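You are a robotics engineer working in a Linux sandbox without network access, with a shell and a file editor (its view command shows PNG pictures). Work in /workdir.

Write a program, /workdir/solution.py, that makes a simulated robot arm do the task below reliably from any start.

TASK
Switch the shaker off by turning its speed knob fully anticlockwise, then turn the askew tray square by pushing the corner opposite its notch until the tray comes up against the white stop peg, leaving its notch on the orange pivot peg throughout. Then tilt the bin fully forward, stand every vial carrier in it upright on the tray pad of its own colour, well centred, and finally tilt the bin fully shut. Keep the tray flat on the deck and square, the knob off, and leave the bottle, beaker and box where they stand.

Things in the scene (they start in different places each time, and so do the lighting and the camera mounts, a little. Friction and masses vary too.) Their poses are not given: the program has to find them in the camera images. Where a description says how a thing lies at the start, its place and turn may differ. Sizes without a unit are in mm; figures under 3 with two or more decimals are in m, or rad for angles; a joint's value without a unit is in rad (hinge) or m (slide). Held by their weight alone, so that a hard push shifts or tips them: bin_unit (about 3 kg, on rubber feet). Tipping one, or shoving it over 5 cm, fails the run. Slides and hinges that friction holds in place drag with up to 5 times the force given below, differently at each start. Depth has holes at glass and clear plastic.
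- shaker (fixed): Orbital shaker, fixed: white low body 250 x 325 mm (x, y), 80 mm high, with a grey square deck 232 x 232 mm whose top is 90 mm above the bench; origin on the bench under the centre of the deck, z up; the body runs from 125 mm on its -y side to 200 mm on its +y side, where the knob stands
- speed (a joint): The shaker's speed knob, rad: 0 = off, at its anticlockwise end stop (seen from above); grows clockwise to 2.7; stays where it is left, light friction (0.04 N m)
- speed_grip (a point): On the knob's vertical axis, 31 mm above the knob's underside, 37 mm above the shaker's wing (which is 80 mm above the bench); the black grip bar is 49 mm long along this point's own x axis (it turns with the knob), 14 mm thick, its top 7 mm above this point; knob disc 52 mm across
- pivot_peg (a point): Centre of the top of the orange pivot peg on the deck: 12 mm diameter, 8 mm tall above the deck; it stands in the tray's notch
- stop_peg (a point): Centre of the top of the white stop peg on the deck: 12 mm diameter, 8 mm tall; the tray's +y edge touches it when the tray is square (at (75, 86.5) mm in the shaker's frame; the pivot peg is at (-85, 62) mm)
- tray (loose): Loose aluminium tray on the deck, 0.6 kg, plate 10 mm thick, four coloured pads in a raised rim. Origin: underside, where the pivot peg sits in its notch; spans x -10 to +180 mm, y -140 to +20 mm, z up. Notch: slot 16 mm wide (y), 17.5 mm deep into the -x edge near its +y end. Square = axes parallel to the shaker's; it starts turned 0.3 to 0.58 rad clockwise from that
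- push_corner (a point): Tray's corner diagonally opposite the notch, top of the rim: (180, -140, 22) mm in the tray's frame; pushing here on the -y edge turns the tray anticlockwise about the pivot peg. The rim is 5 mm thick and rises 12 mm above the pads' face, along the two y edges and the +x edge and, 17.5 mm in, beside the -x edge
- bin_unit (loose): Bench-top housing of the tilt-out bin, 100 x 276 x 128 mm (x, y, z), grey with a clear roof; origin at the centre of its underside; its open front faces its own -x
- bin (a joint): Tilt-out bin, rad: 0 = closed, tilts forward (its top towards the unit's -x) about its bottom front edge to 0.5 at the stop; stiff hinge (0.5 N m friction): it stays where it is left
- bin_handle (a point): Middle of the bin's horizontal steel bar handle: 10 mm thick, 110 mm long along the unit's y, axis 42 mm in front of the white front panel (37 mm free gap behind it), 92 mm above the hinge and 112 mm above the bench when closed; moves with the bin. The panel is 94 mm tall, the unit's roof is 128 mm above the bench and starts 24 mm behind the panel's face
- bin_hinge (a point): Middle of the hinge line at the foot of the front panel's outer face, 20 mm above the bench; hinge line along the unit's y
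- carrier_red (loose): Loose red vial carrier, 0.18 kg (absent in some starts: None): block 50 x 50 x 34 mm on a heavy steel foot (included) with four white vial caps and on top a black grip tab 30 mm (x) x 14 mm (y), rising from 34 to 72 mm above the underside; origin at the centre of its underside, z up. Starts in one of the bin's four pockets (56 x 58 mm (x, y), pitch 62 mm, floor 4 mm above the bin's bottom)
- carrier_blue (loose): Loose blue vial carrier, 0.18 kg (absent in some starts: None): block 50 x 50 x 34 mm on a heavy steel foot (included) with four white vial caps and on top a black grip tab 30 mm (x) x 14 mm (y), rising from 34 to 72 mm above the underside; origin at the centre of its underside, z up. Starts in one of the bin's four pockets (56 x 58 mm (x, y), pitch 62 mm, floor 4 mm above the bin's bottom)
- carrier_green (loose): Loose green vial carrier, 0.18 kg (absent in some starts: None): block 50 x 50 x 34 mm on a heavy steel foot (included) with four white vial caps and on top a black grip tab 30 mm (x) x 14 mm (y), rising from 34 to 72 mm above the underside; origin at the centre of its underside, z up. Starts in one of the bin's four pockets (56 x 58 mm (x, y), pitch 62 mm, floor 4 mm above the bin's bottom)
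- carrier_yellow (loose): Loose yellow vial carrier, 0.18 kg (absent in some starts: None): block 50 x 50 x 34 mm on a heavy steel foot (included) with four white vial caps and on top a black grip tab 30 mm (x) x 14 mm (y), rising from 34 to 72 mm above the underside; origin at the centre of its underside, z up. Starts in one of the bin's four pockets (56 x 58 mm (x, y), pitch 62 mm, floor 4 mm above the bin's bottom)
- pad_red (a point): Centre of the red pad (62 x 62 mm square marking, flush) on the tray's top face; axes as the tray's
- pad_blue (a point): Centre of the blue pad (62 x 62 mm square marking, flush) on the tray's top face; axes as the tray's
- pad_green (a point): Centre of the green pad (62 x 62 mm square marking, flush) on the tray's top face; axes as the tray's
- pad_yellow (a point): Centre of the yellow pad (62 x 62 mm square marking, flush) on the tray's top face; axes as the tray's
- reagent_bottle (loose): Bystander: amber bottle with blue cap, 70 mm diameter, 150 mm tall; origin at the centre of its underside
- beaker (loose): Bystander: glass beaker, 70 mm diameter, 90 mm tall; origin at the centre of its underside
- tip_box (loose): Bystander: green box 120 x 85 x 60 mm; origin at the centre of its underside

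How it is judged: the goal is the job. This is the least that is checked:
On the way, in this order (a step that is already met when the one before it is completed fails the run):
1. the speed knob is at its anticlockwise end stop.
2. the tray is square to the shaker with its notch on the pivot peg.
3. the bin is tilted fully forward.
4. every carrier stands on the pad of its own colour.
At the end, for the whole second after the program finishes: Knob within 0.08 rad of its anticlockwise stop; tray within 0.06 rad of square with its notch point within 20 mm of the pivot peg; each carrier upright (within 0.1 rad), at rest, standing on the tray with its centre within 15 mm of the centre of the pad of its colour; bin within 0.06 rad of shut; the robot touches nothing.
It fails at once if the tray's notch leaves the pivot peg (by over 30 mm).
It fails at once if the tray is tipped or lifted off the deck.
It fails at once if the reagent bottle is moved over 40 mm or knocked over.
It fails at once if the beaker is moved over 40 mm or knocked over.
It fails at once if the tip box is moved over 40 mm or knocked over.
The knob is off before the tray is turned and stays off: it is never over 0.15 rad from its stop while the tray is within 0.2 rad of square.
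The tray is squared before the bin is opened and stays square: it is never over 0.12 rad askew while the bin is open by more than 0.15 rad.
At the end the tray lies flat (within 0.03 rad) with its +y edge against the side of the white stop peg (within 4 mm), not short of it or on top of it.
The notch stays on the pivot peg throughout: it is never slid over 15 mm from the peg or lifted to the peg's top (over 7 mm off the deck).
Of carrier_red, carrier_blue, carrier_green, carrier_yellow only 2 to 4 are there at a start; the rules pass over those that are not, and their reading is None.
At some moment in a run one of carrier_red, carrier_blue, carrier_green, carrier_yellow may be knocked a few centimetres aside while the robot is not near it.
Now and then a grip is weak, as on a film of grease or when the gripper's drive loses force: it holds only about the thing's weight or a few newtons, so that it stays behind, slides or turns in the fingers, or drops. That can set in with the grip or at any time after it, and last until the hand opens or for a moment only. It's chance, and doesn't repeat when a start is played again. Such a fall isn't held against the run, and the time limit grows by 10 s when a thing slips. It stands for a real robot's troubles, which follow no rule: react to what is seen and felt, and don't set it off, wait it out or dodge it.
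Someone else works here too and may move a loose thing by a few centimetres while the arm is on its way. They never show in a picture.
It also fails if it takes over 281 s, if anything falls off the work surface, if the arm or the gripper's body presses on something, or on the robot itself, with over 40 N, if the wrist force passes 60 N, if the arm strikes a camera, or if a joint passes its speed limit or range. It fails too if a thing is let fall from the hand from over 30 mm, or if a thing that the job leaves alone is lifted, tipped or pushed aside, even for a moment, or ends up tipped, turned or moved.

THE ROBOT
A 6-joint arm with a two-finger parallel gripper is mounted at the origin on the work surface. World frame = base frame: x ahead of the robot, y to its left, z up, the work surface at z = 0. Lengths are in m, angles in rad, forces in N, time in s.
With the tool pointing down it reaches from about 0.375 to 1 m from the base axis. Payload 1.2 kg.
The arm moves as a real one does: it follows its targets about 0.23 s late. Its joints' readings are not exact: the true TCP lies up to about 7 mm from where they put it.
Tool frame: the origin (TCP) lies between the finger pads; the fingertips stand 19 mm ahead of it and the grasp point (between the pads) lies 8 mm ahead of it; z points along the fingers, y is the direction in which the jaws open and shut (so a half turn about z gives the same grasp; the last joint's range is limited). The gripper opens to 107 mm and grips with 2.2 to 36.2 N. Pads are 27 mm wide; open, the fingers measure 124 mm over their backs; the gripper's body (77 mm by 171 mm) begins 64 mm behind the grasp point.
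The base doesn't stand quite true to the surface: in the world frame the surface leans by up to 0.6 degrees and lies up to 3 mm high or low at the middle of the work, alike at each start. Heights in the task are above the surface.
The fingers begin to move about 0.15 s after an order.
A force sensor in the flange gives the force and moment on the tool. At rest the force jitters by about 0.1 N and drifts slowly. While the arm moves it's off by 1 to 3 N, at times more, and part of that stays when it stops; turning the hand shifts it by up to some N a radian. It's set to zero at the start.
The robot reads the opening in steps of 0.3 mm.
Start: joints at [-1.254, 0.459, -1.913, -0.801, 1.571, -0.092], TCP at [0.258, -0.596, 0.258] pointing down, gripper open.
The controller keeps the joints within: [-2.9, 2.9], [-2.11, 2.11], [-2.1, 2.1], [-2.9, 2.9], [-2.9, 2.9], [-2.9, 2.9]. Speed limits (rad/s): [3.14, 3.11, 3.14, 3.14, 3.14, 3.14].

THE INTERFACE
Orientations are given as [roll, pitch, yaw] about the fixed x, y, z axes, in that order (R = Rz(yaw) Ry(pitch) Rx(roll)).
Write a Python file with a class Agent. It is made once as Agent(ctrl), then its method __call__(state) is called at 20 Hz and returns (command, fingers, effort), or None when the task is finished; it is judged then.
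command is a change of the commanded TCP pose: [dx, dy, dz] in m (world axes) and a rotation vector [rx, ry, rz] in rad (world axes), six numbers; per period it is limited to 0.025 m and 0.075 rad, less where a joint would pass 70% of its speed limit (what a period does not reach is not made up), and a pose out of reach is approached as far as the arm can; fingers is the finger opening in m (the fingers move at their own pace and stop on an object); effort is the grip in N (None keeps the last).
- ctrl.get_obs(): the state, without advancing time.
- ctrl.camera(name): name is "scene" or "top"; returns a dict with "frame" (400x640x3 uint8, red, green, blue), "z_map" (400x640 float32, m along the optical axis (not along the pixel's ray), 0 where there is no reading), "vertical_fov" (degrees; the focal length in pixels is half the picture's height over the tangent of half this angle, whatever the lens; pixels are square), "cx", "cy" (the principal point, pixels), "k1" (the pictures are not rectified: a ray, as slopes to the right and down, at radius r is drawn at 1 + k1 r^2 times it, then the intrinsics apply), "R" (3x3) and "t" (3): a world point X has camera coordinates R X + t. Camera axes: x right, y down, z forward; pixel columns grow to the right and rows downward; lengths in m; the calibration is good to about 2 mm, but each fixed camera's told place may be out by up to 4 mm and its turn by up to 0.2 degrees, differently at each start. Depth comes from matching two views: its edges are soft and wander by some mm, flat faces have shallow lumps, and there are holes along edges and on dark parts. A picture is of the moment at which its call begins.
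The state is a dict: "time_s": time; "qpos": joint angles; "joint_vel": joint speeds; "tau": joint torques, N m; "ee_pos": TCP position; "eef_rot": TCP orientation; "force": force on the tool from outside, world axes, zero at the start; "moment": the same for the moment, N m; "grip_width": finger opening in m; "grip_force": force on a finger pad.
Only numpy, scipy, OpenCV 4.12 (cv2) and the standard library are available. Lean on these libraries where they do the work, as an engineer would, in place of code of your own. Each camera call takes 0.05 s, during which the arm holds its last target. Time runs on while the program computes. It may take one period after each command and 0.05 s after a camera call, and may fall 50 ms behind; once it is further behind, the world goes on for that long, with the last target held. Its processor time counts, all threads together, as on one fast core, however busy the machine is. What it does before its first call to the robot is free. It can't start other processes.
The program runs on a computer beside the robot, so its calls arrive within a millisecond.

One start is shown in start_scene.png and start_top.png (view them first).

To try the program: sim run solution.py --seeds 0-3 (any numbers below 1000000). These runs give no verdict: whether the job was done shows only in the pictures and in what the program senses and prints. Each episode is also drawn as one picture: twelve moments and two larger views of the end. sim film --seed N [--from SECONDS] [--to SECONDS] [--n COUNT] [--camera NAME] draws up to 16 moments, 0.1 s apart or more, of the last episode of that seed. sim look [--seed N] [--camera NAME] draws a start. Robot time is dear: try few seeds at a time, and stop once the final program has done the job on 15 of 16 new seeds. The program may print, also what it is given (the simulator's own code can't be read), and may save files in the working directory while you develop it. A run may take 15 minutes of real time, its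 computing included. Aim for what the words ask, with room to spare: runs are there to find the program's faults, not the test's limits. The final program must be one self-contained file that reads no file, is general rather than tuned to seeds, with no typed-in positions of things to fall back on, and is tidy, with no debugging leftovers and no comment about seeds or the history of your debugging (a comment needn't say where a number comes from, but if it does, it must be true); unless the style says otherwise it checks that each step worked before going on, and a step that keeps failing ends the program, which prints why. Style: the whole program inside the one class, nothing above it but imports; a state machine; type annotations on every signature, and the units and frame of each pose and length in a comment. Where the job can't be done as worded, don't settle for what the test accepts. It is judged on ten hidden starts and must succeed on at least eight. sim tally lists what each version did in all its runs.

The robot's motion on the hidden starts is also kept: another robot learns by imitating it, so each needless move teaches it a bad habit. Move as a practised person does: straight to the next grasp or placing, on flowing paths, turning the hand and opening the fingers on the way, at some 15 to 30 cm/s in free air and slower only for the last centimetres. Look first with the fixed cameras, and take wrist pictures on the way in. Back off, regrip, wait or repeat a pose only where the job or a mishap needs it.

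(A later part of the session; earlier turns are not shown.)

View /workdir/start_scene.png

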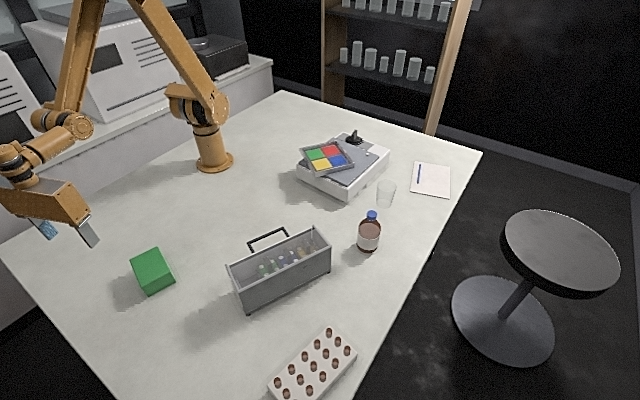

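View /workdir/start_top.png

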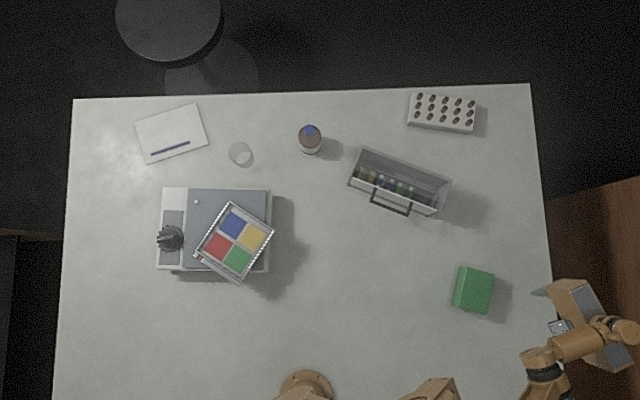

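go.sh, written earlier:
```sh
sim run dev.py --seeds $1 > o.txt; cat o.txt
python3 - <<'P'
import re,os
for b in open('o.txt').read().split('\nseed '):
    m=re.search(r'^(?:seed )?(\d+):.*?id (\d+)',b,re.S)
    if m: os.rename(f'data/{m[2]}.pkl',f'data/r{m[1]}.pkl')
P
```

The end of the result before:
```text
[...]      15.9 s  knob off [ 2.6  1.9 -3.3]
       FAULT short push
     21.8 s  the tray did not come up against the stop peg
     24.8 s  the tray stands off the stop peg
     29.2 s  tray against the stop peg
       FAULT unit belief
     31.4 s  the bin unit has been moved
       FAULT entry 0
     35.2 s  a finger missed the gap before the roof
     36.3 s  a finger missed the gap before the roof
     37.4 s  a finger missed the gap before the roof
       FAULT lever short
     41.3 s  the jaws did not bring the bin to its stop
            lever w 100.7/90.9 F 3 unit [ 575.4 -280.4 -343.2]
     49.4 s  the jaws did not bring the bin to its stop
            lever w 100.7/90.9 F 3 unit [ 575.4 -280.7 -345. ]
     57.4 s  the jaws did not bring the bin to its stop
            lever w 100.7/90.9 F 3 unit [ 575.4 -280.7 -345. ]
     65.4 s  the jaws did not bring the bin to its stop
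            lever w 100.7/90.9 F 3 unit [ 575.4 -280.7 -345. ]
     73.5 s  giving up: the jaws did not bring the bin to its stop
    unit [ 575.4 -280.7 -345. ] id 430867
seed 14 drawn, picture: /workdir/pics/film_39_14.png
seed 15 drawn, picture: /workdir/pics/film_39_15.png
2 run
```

```bash
cd /workdir && cat -n solution.py | sed -n 1,480p
```

```bash
cd /workdir && cat -n solution.py | sed -n 481,1000p
```

```bash
cd /workdir && cat dev.py fault.py go.sh t5.py ed.py lg.py; ls data pics | head -100
```

```text
     1	from collections import Counter, deque
     2	from typing import Any, Callable, Generator, Optional, Sequence
     3	
     4	import cv2
     5	import numpy as np
     6	from scipy.interpolate import BSpline
     7	from scipy.spatial import KDTree
     8	from scipy.spatial.transform import Rotation
     9	
    10	
    11	class Agent:
    12	    """Switches the shaker off, squares its tray and loads it from the tilt-out bin.
    13	
    14	    A state machine: each state is a generator that sets the hand's goal once per
    15	    period and returns the name of the next state (None ends the program).
    16	
    17	    Lengths are in m, angles in rad, forces in N, moments in N m, times in s.
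    18	      pose     [x, y, z, lean x, lean y, yaw]: the point midway between the fingertips
    19	               in the world frame; the hand points down, is turned by yaw about the
    20	               vertical and then leant by the rotation vector (lean x, lean y, 0).
    21	      frame    [x, y, yaw] of a thing in the world frame; z in a frame, like every
    22	               "height", is measured from the bench.
    23	      bin      origin in the middle of the hinge line, x into the bin, y along the
    24	               hinge, z up the front panel; these axes tilt with the bin.
    25	      carrier  (centre of its underside, its rotation), both in the world frame.
    26	    """
    27	
    28	    Steps = Generator[None, None, Any]
    29	    Leg = tuple[np.ndarray, float]  # a pose that shapes a path, and the speed there (m/s)
    30	    View = dict[str, Any]
    31	    Carrier = tuple[np.ndarray, Rotation]
    32	
    33	    # Motion
    34	    DT = 0.05  # s
    35	    FAST, NEAR, FEEL, CREEP = 0.28, 0.08, 0.033, 0.018  # m/s
    36	    ACCEL = 0.7  # m/s^2
    37	    TURN_ARM = 0.22  # m of path that one rad of turning counts as
    38	    CLEAR = 0.21  # m, fingertip height that passes over everything on the bench
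    39	    TRIES = 4
    40	    UP = np.array([0.0, 0.0, 1.0, 0.0, 0.0, 0.0])  # unit step in a pose
    41	
    42	    # Robot, m
    43	    TIP = 0.019  # TCP to the fingertips
    44	    SENSOR = 0.179  # force sensor to the fingertips
    45	    HAND = 0.199  # wrist's last axis crossing to the TCP
    46	    SIDE = 0.06  # sideways offset of the wrist from the plane of the first joint
    47	    FINGER, PAD = 0.0085, 0.027  # a finger's thickness and width
    48	    WIDEST = 0.107
    49	
    50	    # Shaker frame, m
    51	    PIVOT, STOP_PEG = np.array([-0.085, 0.062]), np.array([0.075, 0.0865])
    52	    KNOB = np.array([-0.035, 0.155])
    53	    DECK, DISC = 0.090, 0.100  # heights of the deck and of the knob's disc
    54	
    55	    # Tray frame, m
    56	    PAD_GROUP = np.array([0.0895, -0.060])  # middle of the four pads
    57	    TRAY_TOP = 0.100  # height of the pads
    58	
    59	    # Bin unit frame and bin axes, m
    60	    HINGE = np.array([-0.050, 0.020])  # x, z in the unit frame
    61	    ROOF = 0.128  # height
    62	    OPEN = 0.5  # rad
    63	    HANDLE = np.array([-0.042, 0.092])  # x, z in bin axes
    64	    ROOF_EDGE = np.array([0.024, 0.106])  # x, z in the axes of the shut bin
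    65	    POCKETS = (-0.093, -0.031, 0.031, 0.093)  # y in bin axes
    66	    SEAT = np.array([0.033, 0.004])  # x, z in bin axes of a pocketed carrier's underside
    67	
    68	    # Carrier, m above its underside
    69	    BLOCK, CAPS, TAB = 0.034, 0.038, 0.072  # tops of the block, the caps and the tab
    70	    GRASP = 0.048  # fingertips, when it is held
    71	    HUES = {"red": 0, "blue": 112, "green": 65, "yellow": 26}  # OpenCV hue, 0 to 180
    72	
    73	    def __init__(self, ctrl: Any) -> None:
    74	        cv2.setNumThreads(1)
    75	        self.ctrl = ctrl
    76	        self.state: Optional[str] = "survey"
    77	        self.steps = self._survey()
    78	        self.tries: Counter = Counter()
    79	        self.obs: dict[str, Any] = {}
    80	        self.period = self.DT  # s since the previous call
    81	        self.wrenches: deque = deque(maxlen=10)  # recent force and moment, world axes
    82	        self.bias = np.zeros(6)  # the sensor's reading without contact
    83	        self.goal = self.sent = np.zeros(6)  # pose wanted, and pose commanded so far
    84	        self.underway: deque = deque(maxlen=3)  # goals that the arm has yet to react to
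    85	        self.expected = np.zeros(6)  # pose at which the lagging arm should be by now
    86	        self.speed = 0.0  # m/s along the present path
    87	        self.opening, self.effort = self.WIDEST, 20.0  # m, N
    88	        self.way_out: list[Agent.Leg] = []  # start of the next path, clear of the last work
    89	        self.rays = np.empty(0)  # per pixel, world axes, scaled to unit depth
    90	        self.bench = np.zeros(3)  # world z of the bench = bench . (x, y, 1)
    91	        self.view: Agent.View = {}  # the latest picture
    92	        self.shaker, self.tray, self.unit = np.zeros((3, 3))  # frames
    93	        self.tray_model: tuple[np.ndarray, ...] = ()  # picture of the empty, square tray
    94	        self.pads: dict[str, np.ndarray] = {}  # x, y in the tray frame, m
    95	        self.knob = self.tilt = 0.0  # rad from off, rad from shut
    96	        self.at_shaker, self.at_bin = np.zeros((2, 3))  # arm's minus camera's position, world, m
    97	        self.carriers: dict[str, Optional[Agent.Carrier]] = {}  # None: not known where
    98	        self.pockets: dict[str, float] = {}  # y in bin axes of those still in the bin, m
    99	        self.unread = set(self.POCKETS)  # pockets not yet seen with the bin open
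   100	        self.unchecked: set[str] = set()  # carriers set down on their pads and not seen since
   101	        self.dropped: set[str] = set()  # carriers that have slipped from the hand
   102	        self.colour = ""  # the carrier in work
   103	        self.target = np.zeros(3)  # where its underside is to go, world, m
   104	        self.pitch = 0.0  # rad that the hand leans from the held carrier, about the jaw axis
   105	        self.obstacles = np.empty((0, 3))  # points on what stands about, world, m
   106	        self.held = 0.0  # opening on the held carrier, m
   107	
   108	    def __call__(self, state: dict[str, Any]) -> Optional[tuple[np.ndarray, float, float]]:
   109	        if self.obs:
   110	            self.period = float(np.clip(state["time_s"] - self.obs["time_s"], self.DT, 2 * self.DT))
   111	        self.obs = state
   112	        self.wrenches.append(np.r_[state["force"], state["moment"]])
   113	        for _ in range(round(self.period / self.DT)):
   114	            self.underway.append(self.goal.copy())
   115	            self.expected = self.expected + (self.underway[0] - self.expected) / 3.5
   116	        while True:
   117	            try:
   118	                next(self.steps)
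   119	                break
   120	            except StopIteration as finished:
   121	                self.state = finished.value
   122	                if self.state is None:
   123	                    return None
   124	                self.steps = getattr(self, "_" + self.state)()
   125	        step = self.goal - self.sent
   126	        step /= max(1.0, np.linalg.norm(step[:3]) / 0.02, np.linalg.norm(step[3:]) / 0.072)
   127	        (p0, r0), (p1, r1) = self._tcp(self.sent), self._tcp(self.sent + step)
   128	        self.sent = self.sent + step
   129	        return np.r_[p1 - p0, (r1 * r0.inv()).as_rotvec()], self.opening, self.effort
   130	
   131	    def _note(self, text: str) -> None:
   132	        print(f"{self.obs['time_s']:5.1f} s  {text}")
   133	
   134	    def _retry(self, problem: str, state: str) -> Optional[str]:
   135	        """Goes on with `state`, unless the same problem has come up too often."""
   136	        self.tries[problem] += 1
   137	        if self.tries[problem] > self.TRIES:
   138	            self._note(f"giving up: {problem}")
   139	            return None
   140	        self._note(problem)
   141	        return state
   142	
   143	    # ------------------------------------------------------------------ geometry
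   144	
   145	    @staticmethod
   146	    def _rot(angle: float) -> np.ndarray:
   147	        return np.array([[np.cos(angle), -np.sin(angle)], [np.sin(angle), np.cos(angle)]])
   148	
   149	    @staticmethod
   150	    def _grid(xs: np.ndarray, ys: np.ndarray, z: float) -> np.ndarray:
   151	        x, y = np.meshgrid(xs, ys, indexing="ij")
   152	        return np.dstack([x, y, np.full_like(x, z)])
   153	
   154	    def _tcp(self, pose: np.ndarray) -> tuple[np.ndarray, Rotation]:
   155	        """World position (m) and rotation of the TCP at a pose."""
   156	        turn = Rotation.from_rotvec([pose[3], pose[4], 0.0]) * Rotation.from_euler("xz", [np.pi, pose[5]])
   157	        return pose[:3] - turn.apply([0.0, 0.0, self.TIP]), turn
   158	
   159	    @staticmethod
   160	    def _pose(tips: np.ndarray, turn: Rotation, near: float) -> np.ndarray:
   161	        """Pose with the fingertips at `tips` (world, m) and its yaw within pi of `near`."""
   162	        axis = turn.apply([0.0, 0.0, 1.0])
   163	        lean = np.array([axis[1], -axis[0], 0.0]) / np.sinc(np.arccos(np.clip(-axis[2], -1, 1)) / np.pi)
   164	        x = (Rotation.from_rotvec(-lean) * turn).apply([1.0, 0.0, 0.0])
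   165	        return np.r_[tips, lean[:2], near + (np.arctan2(x[1], x[0]) - near + np.pi) % (2 * np.pi) - np.pi]
   166	
   167	    def _measured(self) -> np.ndarray:
   168	        turn = Rotation.from_euler("xyz", self.obs["eef_rot"])
   169	        return self._pose(self.obs["ee_pos"] + turn.apply([0.0, 0.0, self.TIP]), turn, self.goal[5])
   170	
   171	    def _height(self, points: np.ndarray) -> np.ndarray:
   172	        """Height above the bench (m) of world points."""
   173	        return points @ np.r_[-self.bench[:2], 1].astype(points.dtype) - float(self.bench[2])
   174	
   175	    def _world(self, frame: np.ndarray, local: Sequence) -> np.ndarray:
   176	        """World positions (m) of points given in a frame."""
   177	        local = np.asarray(local, float)
   178	        xy = local[..., :2] @ self._rot(frame[2]).T + frame[:2]
   179	        return np.concatenate([xy, (local[..., 2] + xy @ self.bench[:2] + self.bench[2])[..., None]], -1)
   180	
   181	    def _bin_point(self, tilt: float, local: Sequence) -> np.ndarray:
   182	        """World positions (m) of points given in bin axes."""
   183	        local = np.asarray(local, float)
   184	        xz = local[..., ::2] @ self._rot(tilt).T + self.HINGE
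   185	        return self._world(self.unit, np.stack([xz[..., 0], local[..., 1], xz[..., 1]], -1))
   186	
   187	    def _jaws_across(self, tips: np.ndarray, lean: float) -> np.ndarray:
   188	        """Pose in the middle of the bin, jaws across the hinge and leant forward by `lean`.
   189	
   190	        `tips` is x, z (m) in the axes of the shut bin.
   191	        """
   192	        return np.r_[self._bin_point(0.0, [tips[0], 0.0, tips[1]]) + self.at_bin,
   193	                     self._rot(self.unit[2]) @ [0.0, -lean], self.unit[2] + 1.5 * np.pi]
   194	
   195	    def _offset(self, point: np.ndarray) -> np.ndarray:
   196	        """What to add to a world point seen by the camera (m) for the arm to get there."""
   197	        return self.at_bin if np.hypot(*(point[:2] - self.unit[:2])) < 0.17 else self.at_shaker
   198	
   199	    def _holding(self, carrier: Carrier, pitch: float = 0.0, rise: float = 0.0) -> np.ndarray:
   200	        """Pose that holds a carrier's tab, with the carrier `rise` (m) further along its own z."""
   201	        base, turn = carrier
   202	        hand = turn * Rotation.from_euler("xzy", [np.pi, np.pi, pitch])
   203	        inset = (self.TAB - self.GRASP) / 2
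   204	        tips = base + turn.apply([0.0, 0.0, self.GRASP + inset + rise]) + hand.apply([0.0, 0.0, inset])
   205	        return self._pose(tips + self._offset(base), hand, np.pi)
   206	
   207	    def _pocketed(self, y: float) -> Carrier:
   208	        return (self._bin_point(self.tilt, [self.SEAT[0], y, self.SEAT[1]]),
   209	                Rotation.from_euler("yz", [-self.tilt, self.unit[2]]))
   210	
   211	    def _pad(self, colour: str) -> np.ndarray:
   212	        """World position (m) of a pad's centre."""
   213	        return self._world(self.tray, [*self.pads[colour], self.TRAY_TOP])
   214	
   215	    def _footprint(self, carrier: Carrier) -> np.ndarray:
   216	        """Outline (x, y in the tray frame, m) of a carrier seen from above."""
   217	        block = [[x, y, z] for x in (-0.025, 0.025) for y in (-0.025, 0.025) for z in (0.0, self.BLOCK)]
   218	        corners = carrier[0] + carrier[1].apply(block + [[0.0, 0.0, self.TAB]])
   219	        return cv2.convexHull(np.float32((corners[:, :2] - self.tray[:2]) @ self._rot(self.tray[2])))[:, 0]
   220	
   221	    def _on_pad(self, colour: str) -> bool:
   222	        carrier = self.carriers[colour]
   223	        if carrier is None or colour in self.pockets:
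   224	            return False
   225	        miss = carrier[0] - self._pad(colour)
   226	        return bool(np.hypot(*miss[:2]) < 0.008 and abs(miss[2]) < 0.008 and carrier[1].as_matrix()[2, 2] > 0.995
   227	                    and np.abs(self._footprint(carrier) - self.pads[colour]).max() < 0.036)
   228	
   229	    def _missing(self) -> list[str]:
   230	        return [colour for colour, at in self.carriers.items() if at is None and colour not in self.pockets]
   231	
   232	    def _pad_free(self, colour: str) -> bool:
   233	        room = self.pads[colour] + 0.031 * np.array([[1, 1], [1, -1], [-1, -1], [-1, 1]])
   234	        return not any(cv2.intersectConvexConvex(np.float32(1000 * room), np.float32(1000 * self._footprint(c)))[0] > 0
   235	                       for other, c in self.carriers.items() if other != colour and c is not None)
   236	
   237	    def _peg_gap(self) -> float:
   238	        """Gap (m) between the tray's +y edge and the stop peg."""
   239	        peg = self._world(self.shaker, [*self.STOP_PEG, 0.0])[:2]
   240	        return float(((peg - self.tray[:2]) @ self._rot(self.tray[2]))[1] - 0.026)
   241	
   242	    # -------------------------------------------------------------------- vision
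   243	
   244	    def _look(self, count: int = 1) -> View:
   245	        """Mean of `count` top pictures, with each pixel's world position and height (m)."""
   246	        shots = [self.ctrl.camera("top") for _ in range(count)]
   247	        view = dict(shots[0])
   248	        rows, columns = view["z_map"].shape
   249	        view["focal"] = rows / 2 / np.tan(np.radians(view["vertical_fov"]) / 2)
   250	        view["eye"] = -view["R"].T @ view["t"]
   251	        first = not self.rays.size
   252	        if first:
   253	            u, v = np.meshgrid(np.arange(columns) - view["cx"], np.arange(rows) - view["cy"])
   254	            slope = drawn = np.dstack([u, v]) / view["focal"]
< truncated lines 255-267 >
..., rcond=None)[0]
   268	        view["height"] = self._height(view["cloud"])
   269	        view["arm"] = cv2.dilate((view["height"] > 0.215).astype(np.uint8), np.ones((11, 11), np.uint8))
   270	        view["glass"] = cv2.morphologyEx(np.isnan(depth).astype(np.uint8), cv2.MORPH_OPEN, np.ones((5, 5), np.uint8))
   271	        self.view = view
   272	        return view
   273	
   274	    def _on_plane(self, mask: np.ndarray, height: float) -> np.ndarray:
   275	        """World positions (m) at which the masked pixels' rays reach a height."""
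   276	        eye, rays = self.view["eye"], self.rays[mask].astype(float)
   277	        return eye + rays * ((height - self._height(eye)) / (rays @ np.r_[-self.bench[:2], 1]))[:, None]
   278	
   279	    def _sample(self, layer: str, points: np.ndarray) -> np.ndarray:
   280	        """A layer of the latest picture at a 2-D array of world points (m)."""
   281	        view = self.view
   282	        local = points @ view["R"].T + view["t"]
   283	        slope = local[..., :2] / local[..., 2:]
   284	        pixels = slope * (1 + view["k1"] * (slope ** 2).sum(-1, keepdims=True)) * view["focal"]
   285	        return cv2.remap(view[layer], (pixels + [view["cx"], view["cy"]]).astype(np.float32), None, cv2.INTER_LINEAR)
   286	
   287	    def _coloured(self, rgb: np.ndarray, least: int = 33) -> dict[str, np.ndarray]:
   288	        """Per colour, the pixels of its hue with a saturation over `least` (0 to 255)."""
   289	        hue, saturation, value = cv2.split(cv2.cvtColor(rgb, cv2.COLOR_RGB2HSV).astype(np.int32))
   290	        vivid = (saturation > least) & (saturation * value > 8 * 255)
   291	        return {c: vivid & (np.abs((hue - h + 90) % 180 - 90) < 14) for c, h in self.HUES.items()}
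   292	
   293	    def _find_tray(self) -> bool:
   294	        """Frame of the empty tray, from its four pads."""
   295	        level = np.abs(self.view["height"] - self.TRAY_TOP) < 0.012
   296	        pads = {}
   297	        for colour, mask in self._coloured(self.view["frame"], 50).items():
   298	            count, labels, stats, _ = cv2.connectedComponentsWithStats((mask & level).astype(np.uint8))
   299	            if count < 2 or stats[1:, cv2.CC_STAT_AREA].max() < 250:
   300	                return False
   301	            pads[colour] = self._on_plane(labels == 1 + stats[1:, cv2.CC_STAT_AREA].argmax(), self.TRAY_TOP)[:, :2].mean(0)
   302	        middle = np.mean(list(pads.values()), 0)
   303	        # The pads lie on the tray's diagonals, and the tray is less than 45 degrees from the shaker's axes.
   304	        diagonals = np.array([complex(*(p - middle)) for p in pads.values()])
   305	        yaw = np.angle(-np.sum(diagonals ** 4)) / 4
   306	        yaw -= np.pi / 2 * (yaw > 0.5)
   307	        if np.ptp(np.abs(diagonals)) > 0.004:
   308	            return False
   309	        self.tray = np.r_[middle - self._rot(yaw) @ self.PAD_GROUP, yaw]
   310	        self.pads = {c: (p - self.tray[:2]) @ self._rot(yaw) for c, p in pads.items()}
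   311	        return True
   312	
   313	    def _track_tray(self) -> None:
   314	        """Follows the loaded tray by aligning its rim with a picture of it when empty."""
   315	        frame = self.tray_model[0] if self.tray_model else self.tray
   316	        grid = self._grid(np.arange(-0.025, 0.195, 0.002), np.arange(-0.155, 0.035, 0.002), self.TRAY_TOP + 0.01)
   317	        points = self._world(frame, grid)
   318	        patch = self._sample("white", points)
   319	        patch -= cv2.GaussianBlur(patch, None, 3)
   320	        if not self.tray_model:
   321	            self.tray_model = (frame, patch)
   322	            return
   323	        x, y = grid[..., 0], grid[..., 1]
   324	        rim = (x > -0.016) & (x < 0.186) & (y > -0.146) & (y < 0.026) & ((x < 0.012) | (x > 0.17) | (y < -0.132) | (y > 0.012))
   325	        seen = rim & ~(self._sample("height", points) > self.TRAY_TOP + 0.02)
   326	        if seen.sum() < 0.6 * rim.sum():
   327	            return
   328	        try:
   329	            match, warp = cv2.findTransformECC(self.tray_model[1], patch, np.eye(2, 3, dtype=np.float32), cv2.MOTION_EUCLIDEAN,
   330	                                               (cv2.TERM_CRITERIA_COUNT | cv2.TERM_CRITERIA_EPS, 25, 1e-4), seen.astype(np.uint8), 3)
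   331	        except cv2.error:
   332	            return
   333	        if match > 0.6:
   334	            origin = -grid[0, 0, 1::-1] / 0.002  # column, row
   335	            shift = (warp @ np.r_[origin, 1] - origin)[::-1] * 0.002
   336	            self.tray = frame + np.r_[self._rot(frame[2]) @ shift, np.arcsin(warp[0, 1])]
   337	
   338	    def _find_shaker(self) -> bool:
   339	        """Frame of the shaker, from the tray's notch and the white stop peg."""
   340	        grid = self._grid(np.arange(0.11, 0.18, 0.001), np.arange(0.02, 0.14, 0.001), self.DECK + 0.008)
   341	        patch = self._sample("white", self._world(self.tray, grid))
   342	        spot = cv2.GaussianBlur(patch, None, 3) - cv2.GaussianBlur(patch, None, 8)
   343	        arm = self.STOP_PEG - self.PIVOT
   344	        spot[(np.abs(np.hypot(grid[..., 0], grid[..., 1]) - np.hypot(*arm)) > 0.006) | (grid[..., 1] < 0.04)] = 0
   345	        if spot.max() < 15:
   346	            return False
   347	        peg = grid[spot > 0.7 * spot.max()].mean(0)
   348	        yaw = self.tray[2] + np.arctan2(peg[1], peg[0]) - np.arctan2(arm[1], arm[0])
   349	        self.shaker = np.r_[self.tray[:2] - self._rot(yaw) @ self.PIVOT, yaw]
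   350	        return True
   351	
   352	    def _find_knob(self) -> bool:
   353	        """The knob's angle, from the ridge of its grip bar; when off it lies along the shaker's x."""
   354	        height = self.view["height"]
   355	        mask = (height > 0.11) & (height < 0.14)
   356	        xy = (self.view["cloud"][mask][:, :2] - self.shaker[:2]) @ self._rot(self.shaker[2]) - self.KNOB
   357	        bar = np.hypot(*xy.T) < 0.035
   358	        if bar.sum() < 25 or np.hypot(*xy[bar].mean(0)) > 0.01:
   359	            return False
   360	        along = np.linalg.eigh(np.cov(xy[bar].T, aweights=height[mask][bar] - 0.11))[1][:, 1]
   361	        self.knob = (0.22 - np.arctan2(along[1], along[0])) % np.pi - 0.22
   362	        return True
   363	
   364	    def _find_unit(self) -> Optional[np.ndarray]:
   365	        """Frame of the bin unit, from the hole that its clear roof leaves in the depth."""
   366	        _, labels, stats, _ = cv2.connectedComponentsWithStats(self.view["glass"])
   367	        for label in 1 + np.flatnonzero(stats[1:, cv2.CC_STAT_AREA] > 1500):
   368	            xy = self._on_plane(labels == label, self.ROOF)[:, :2]
   369	            spread, axes = np.linalg.eigh(np.cov(xy.T))
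   370	            size = np.sqrt(12 * spread)
   371	            if abs(size[0] - 0.077) < 0.003 and abs(size[1] - 0.278) < 0.008:
   372	                back = axes[:, 0] * np.sign(axes[:, 0] @ xy.mean(0))
   373	                return np.r_[xy.mean(0) - 0.012 * back, np.arctan2(back[1], back[0])]
   374	        return None
   375	
   376	    def _unit_moved(self) -> bool:
   377	        """Whether something low shows where the roof should be; works with the arm in the picture."""
   378	        roof = self._grid(np.arange(-0.018, 0.043, 0.004), np.arange(-0.13, 0.131, 0.004), self.ROOF)
   379	        return bool(np.mean(self._sample("height", self._world(self.unit, roof)) < self.ROOF - 0.01) > 0.02)
   380	
   381	    def _find_tilt(self) -> Optional[float]:
   382	        """The bin's tilt, from where its dark handle shows; None if that is hidden."""
   383	        tilts = np.arange(-0.08, 0.59, 0.01)
   384	        across = np.array([[[self.HANDLE[0] + dx, y, self.HANDLE[1]] for y in np.linspace(-0.04, 0.04, 9)]
   385	                           for dx in (-0.009, 0.0, 0.009)])
   386	        points = np.stack([self._bin_point(tilt, across.reshape(-1, 3)) for tilt in tilts])
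   387	        height = self._sample("height", points)
   388	        if np.mean(height > 0.15) > 0.2:
   389	            return None
   390	        front, bar, behind = np.median(self._sample("white", points).reshape(-1, 3, 9), 2).T
   391	        contrast = (front + behind) / 2 - bar - np.abs(front - behind) / 4
   392	        if contrast.max() < 12:
   393	            return None
   394	        return float(tilts[contrast > 0.7 * contrast.max()].mean())
   395	
   396	    def _read_pockets(self) -> None:
   397	        """Notes the colour in each pocket that can be seen."""
   398	        for y in self.POCKETS:
   399	            top = self._grid(np.arange(0.012, 0.056, 0.002), y + np.arange(-0.022, 0.023, 0.002), 0.038)
   400	            points = self._bin_point(self.tilt, top)
   401	            if self._sample("arm", points).any() or np.mean(self._sample("height", points) > 0.135) > 0.03:
   402	                continue
   403	            share = {c: mask.mean() for c, mask in self._coloured(self._sample("frame", points)).items()}
   404	            colour = max(share, key=share.get)
   405	            self.pockets = {c: at for c, at in self.pockets.items() if at != y}
   406	            if share[colour] > 0.07 and self.carriers.get(colour) is None:
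   407	                self.pockets[colour], self.carriers[colour] = y, None
   408	            if self.tilt > 0:
   409	                self.unread.discard(y)
   410	
   411	    def _fit_carrier(self, tab: np.ndarray) -> Carrier:
   412	        """A carrier from the world points (m) on top of its tab, refined by its four white caps."""
   413	        along = np.linalg.eigh(np.cov(tab[:, :2].T))[1][:, 1]
   414	        top = np.r_[tab[:, :2].mean(0), np.percentile(tab[:, 2], 80) + 0.003]
   415	        frame = np.r_[top[:2], np.arctan(along[1] / along[0])]
   416	        axis = np.arange(-45, 46) * 0.001
   417	        patch = self._sample("white", self._world(frame, self._grid(axis, axis, self._height(top) - self.TAB + self.CAPS)))
   418	        spot = np.sqrt(np.maximum(cv2.GaussianBlur(patch, None, 2.5) - cv2.GaussianBlur(patch, None, 7), 0))
   419	        turns = np.arange(-0.4, 0.41, 0.04)
   420	        scores = np.array([sum(cv2.getRectSubPix(spot, (31, 31), (45 + y, 45 + x))
   421	                               for x, y in np.array([[17, 17], [17, -17], [-17, 17], [-17, -17]]) @ self._rot(turn).T)
   422	                           for turn in turns])
   423	        best = np.unravel_index(scores.argmax(), scores.shape)
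   424	        peak = np.argwhere(scores > 0.97 * scores.max())
   425	        turn, x, y = peak[np.abs(peak - best).max(1) < 5].mean(0)
   426	        offset = self._rot(frame[2]) @ [x - 15, y - 15] * 0.001  # from the tab to the caps, world
   427	        turn = Rotation.from_euler("z", frame[2] + np.interp(turn, np.arange(len(turns)), turns))
   428	        if np.hypot(*offset) < 0.009:  # no more than the depth wanders
   429	            return top + np.r_[offset, -self.TAB], turn
   430	        turn = Rotation.from_rotvec(np.array([offset[1], -offset[0], 0.0]) / (self.TAB - self.CAPS)) * turn
   431	        return top - turn.apply([0.0, 0.0, self.TAB]), turn
   432	
   433	    def _find_carriers(self) -> dict[str, Carrier]:
   434	        """The carriers that stand outside the pockets: tabs that rise from a coloured block."""
   435	        view = self.view
   436	        relief = cv2.medianBlur(np.nan_to_num(view["height"]).clip(0.0, 0.3), 3)
   437	        ridges = cv2.morphologyEx(relief, cv2.MORPH_TOPHAT, np.ones((11, 11), np.uint8))
   438	        peaks = (ridges > 0.022) & (relief >= cv2.dilate(relief, np.ones((13, 13), np.uint8))) & (relief > 0.055) & (relief < 0.215)
   439	        hand = self._measured()
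   440	        body = hand[:3] - self._tcp(hand)[1].apply([0.0, 0.0, 0.115])
   441	        found, sizes = {}, {}
   442	        for row, column in np.argwhere(peaks[16:-16, 16:-16]) + 16:
   443	            window = np.s_[row - 16:row + 17, column - 16:column + 17]
   444	            cloud, depth = view["cloud"][window], relief[row, column] - view["height"][window]
   445	            crest = cloud[12:21, 12:21][np.abs(depth[12:21, 12:21]) < 0.01]
   446	            if len(crest) < 15 or np.linalg.norm(crest.mean(0) - body) < 0.11:
   447	                continue
   448	            radius = np.linalg.norm(cloud[..., :2] - crest.mean(0)[:2], axis=-1)
   449	            block = (radius < 0.034) & (depth > 0.015) & (depth < 0.048)
   450	            colour, mask = max(self._coloured(view["frame"][window]).items(), key=lambda item: (item[1] & block).sum())
   451	            size = (mask & block).sum()
   452	            if size < max(65, sizes.get(colour, 0)) or np.hypot(*(cloud[mask & block].mean(0) - crest.mean(0))[:2]) > 0.018:
   453	                continue
   454	            top = (radius < 0.024) & (np.abs(depth) < 0.011)
   455	            if mask[top].mean() > 0.9:  # a tab is black
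   456	                continue
   457	            tab = cloud[top].astype(float)
   458	            seats = self._bin_point(self.tilt, [[self.SEAT[0], y, self.SEAT[1] + self.TAB] for y in self.POCKETS])
   459	            if np.linalg.norm(seats - tab.mean(0), axis=1).min() > 0.014:
   460	                found[colour], sizes[colour] = self._fit_carrier(tab), size
   461	        return found
   462	
   463	    def _find_fallen(self, colour: str) -> Optional[Carrier]:
   464	        """A carrier on its side: a raised coloured face with the tab sticking out at one long edge."""
   465	        view = self.view
   466	        relief = cv2.medianBlur(np.nan_to_num(view["height"]).clip(0.0, 0.3), 3)
   467	        raised = cv2.morphologyEx(relief, cv2.MORPH_TOPHAT, np.ones((25, 25), np.uint8)) > 0.028
   468	        coloured = self._coloured(view["frame"])[colour]
   469	        _, labels, stats, _ = cv2.connectedComponentsWithStats((coloured & raised & (view["arm"] == 0)).astype(np.uint8))
   470	        for label in np.flatnonzero((stats[:, cv2.CC_STAT_AREA] > 80) & (stats[:, cv2.CC_STAT_AREA] < 450)):
   471	            top = np.percentile(relief[labels == label], 85)
   472	            face = self._on_plane((labels == label) & (relief > top - 0.012), top)
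   473	            spread, axes = np.linalg.eigh(np.cov(face[:, :2].T))
   474	            if not 0.038 < np.sqrt(12 * spread[1]) < 0.06 or np.sqrt(12 * spread[0]) > 0.038:
   475	                continue
   476	            axis, middle = np.r_[axes[:, 0], 0.0], face.mean(0) - [0.0, 0.0, 0.025]
   477	            radius = np.linalg.norm(view["cloud"][..., :2] - middle[:2], axis=-1)
   478	            if relief[radius < 0.02].max() > top + 0.014 or np.sum(coloured & (radius < 0.06) & (relief > top - 0.012)) > 1.5 * len(face):
   479	                continue  # it stands, or is the corner of something larger
   480	            ends = middle + np.multiply.outer([[0.032, 0.038, 0.044], [-0.032, -0.038, -0.044]], axis)
```

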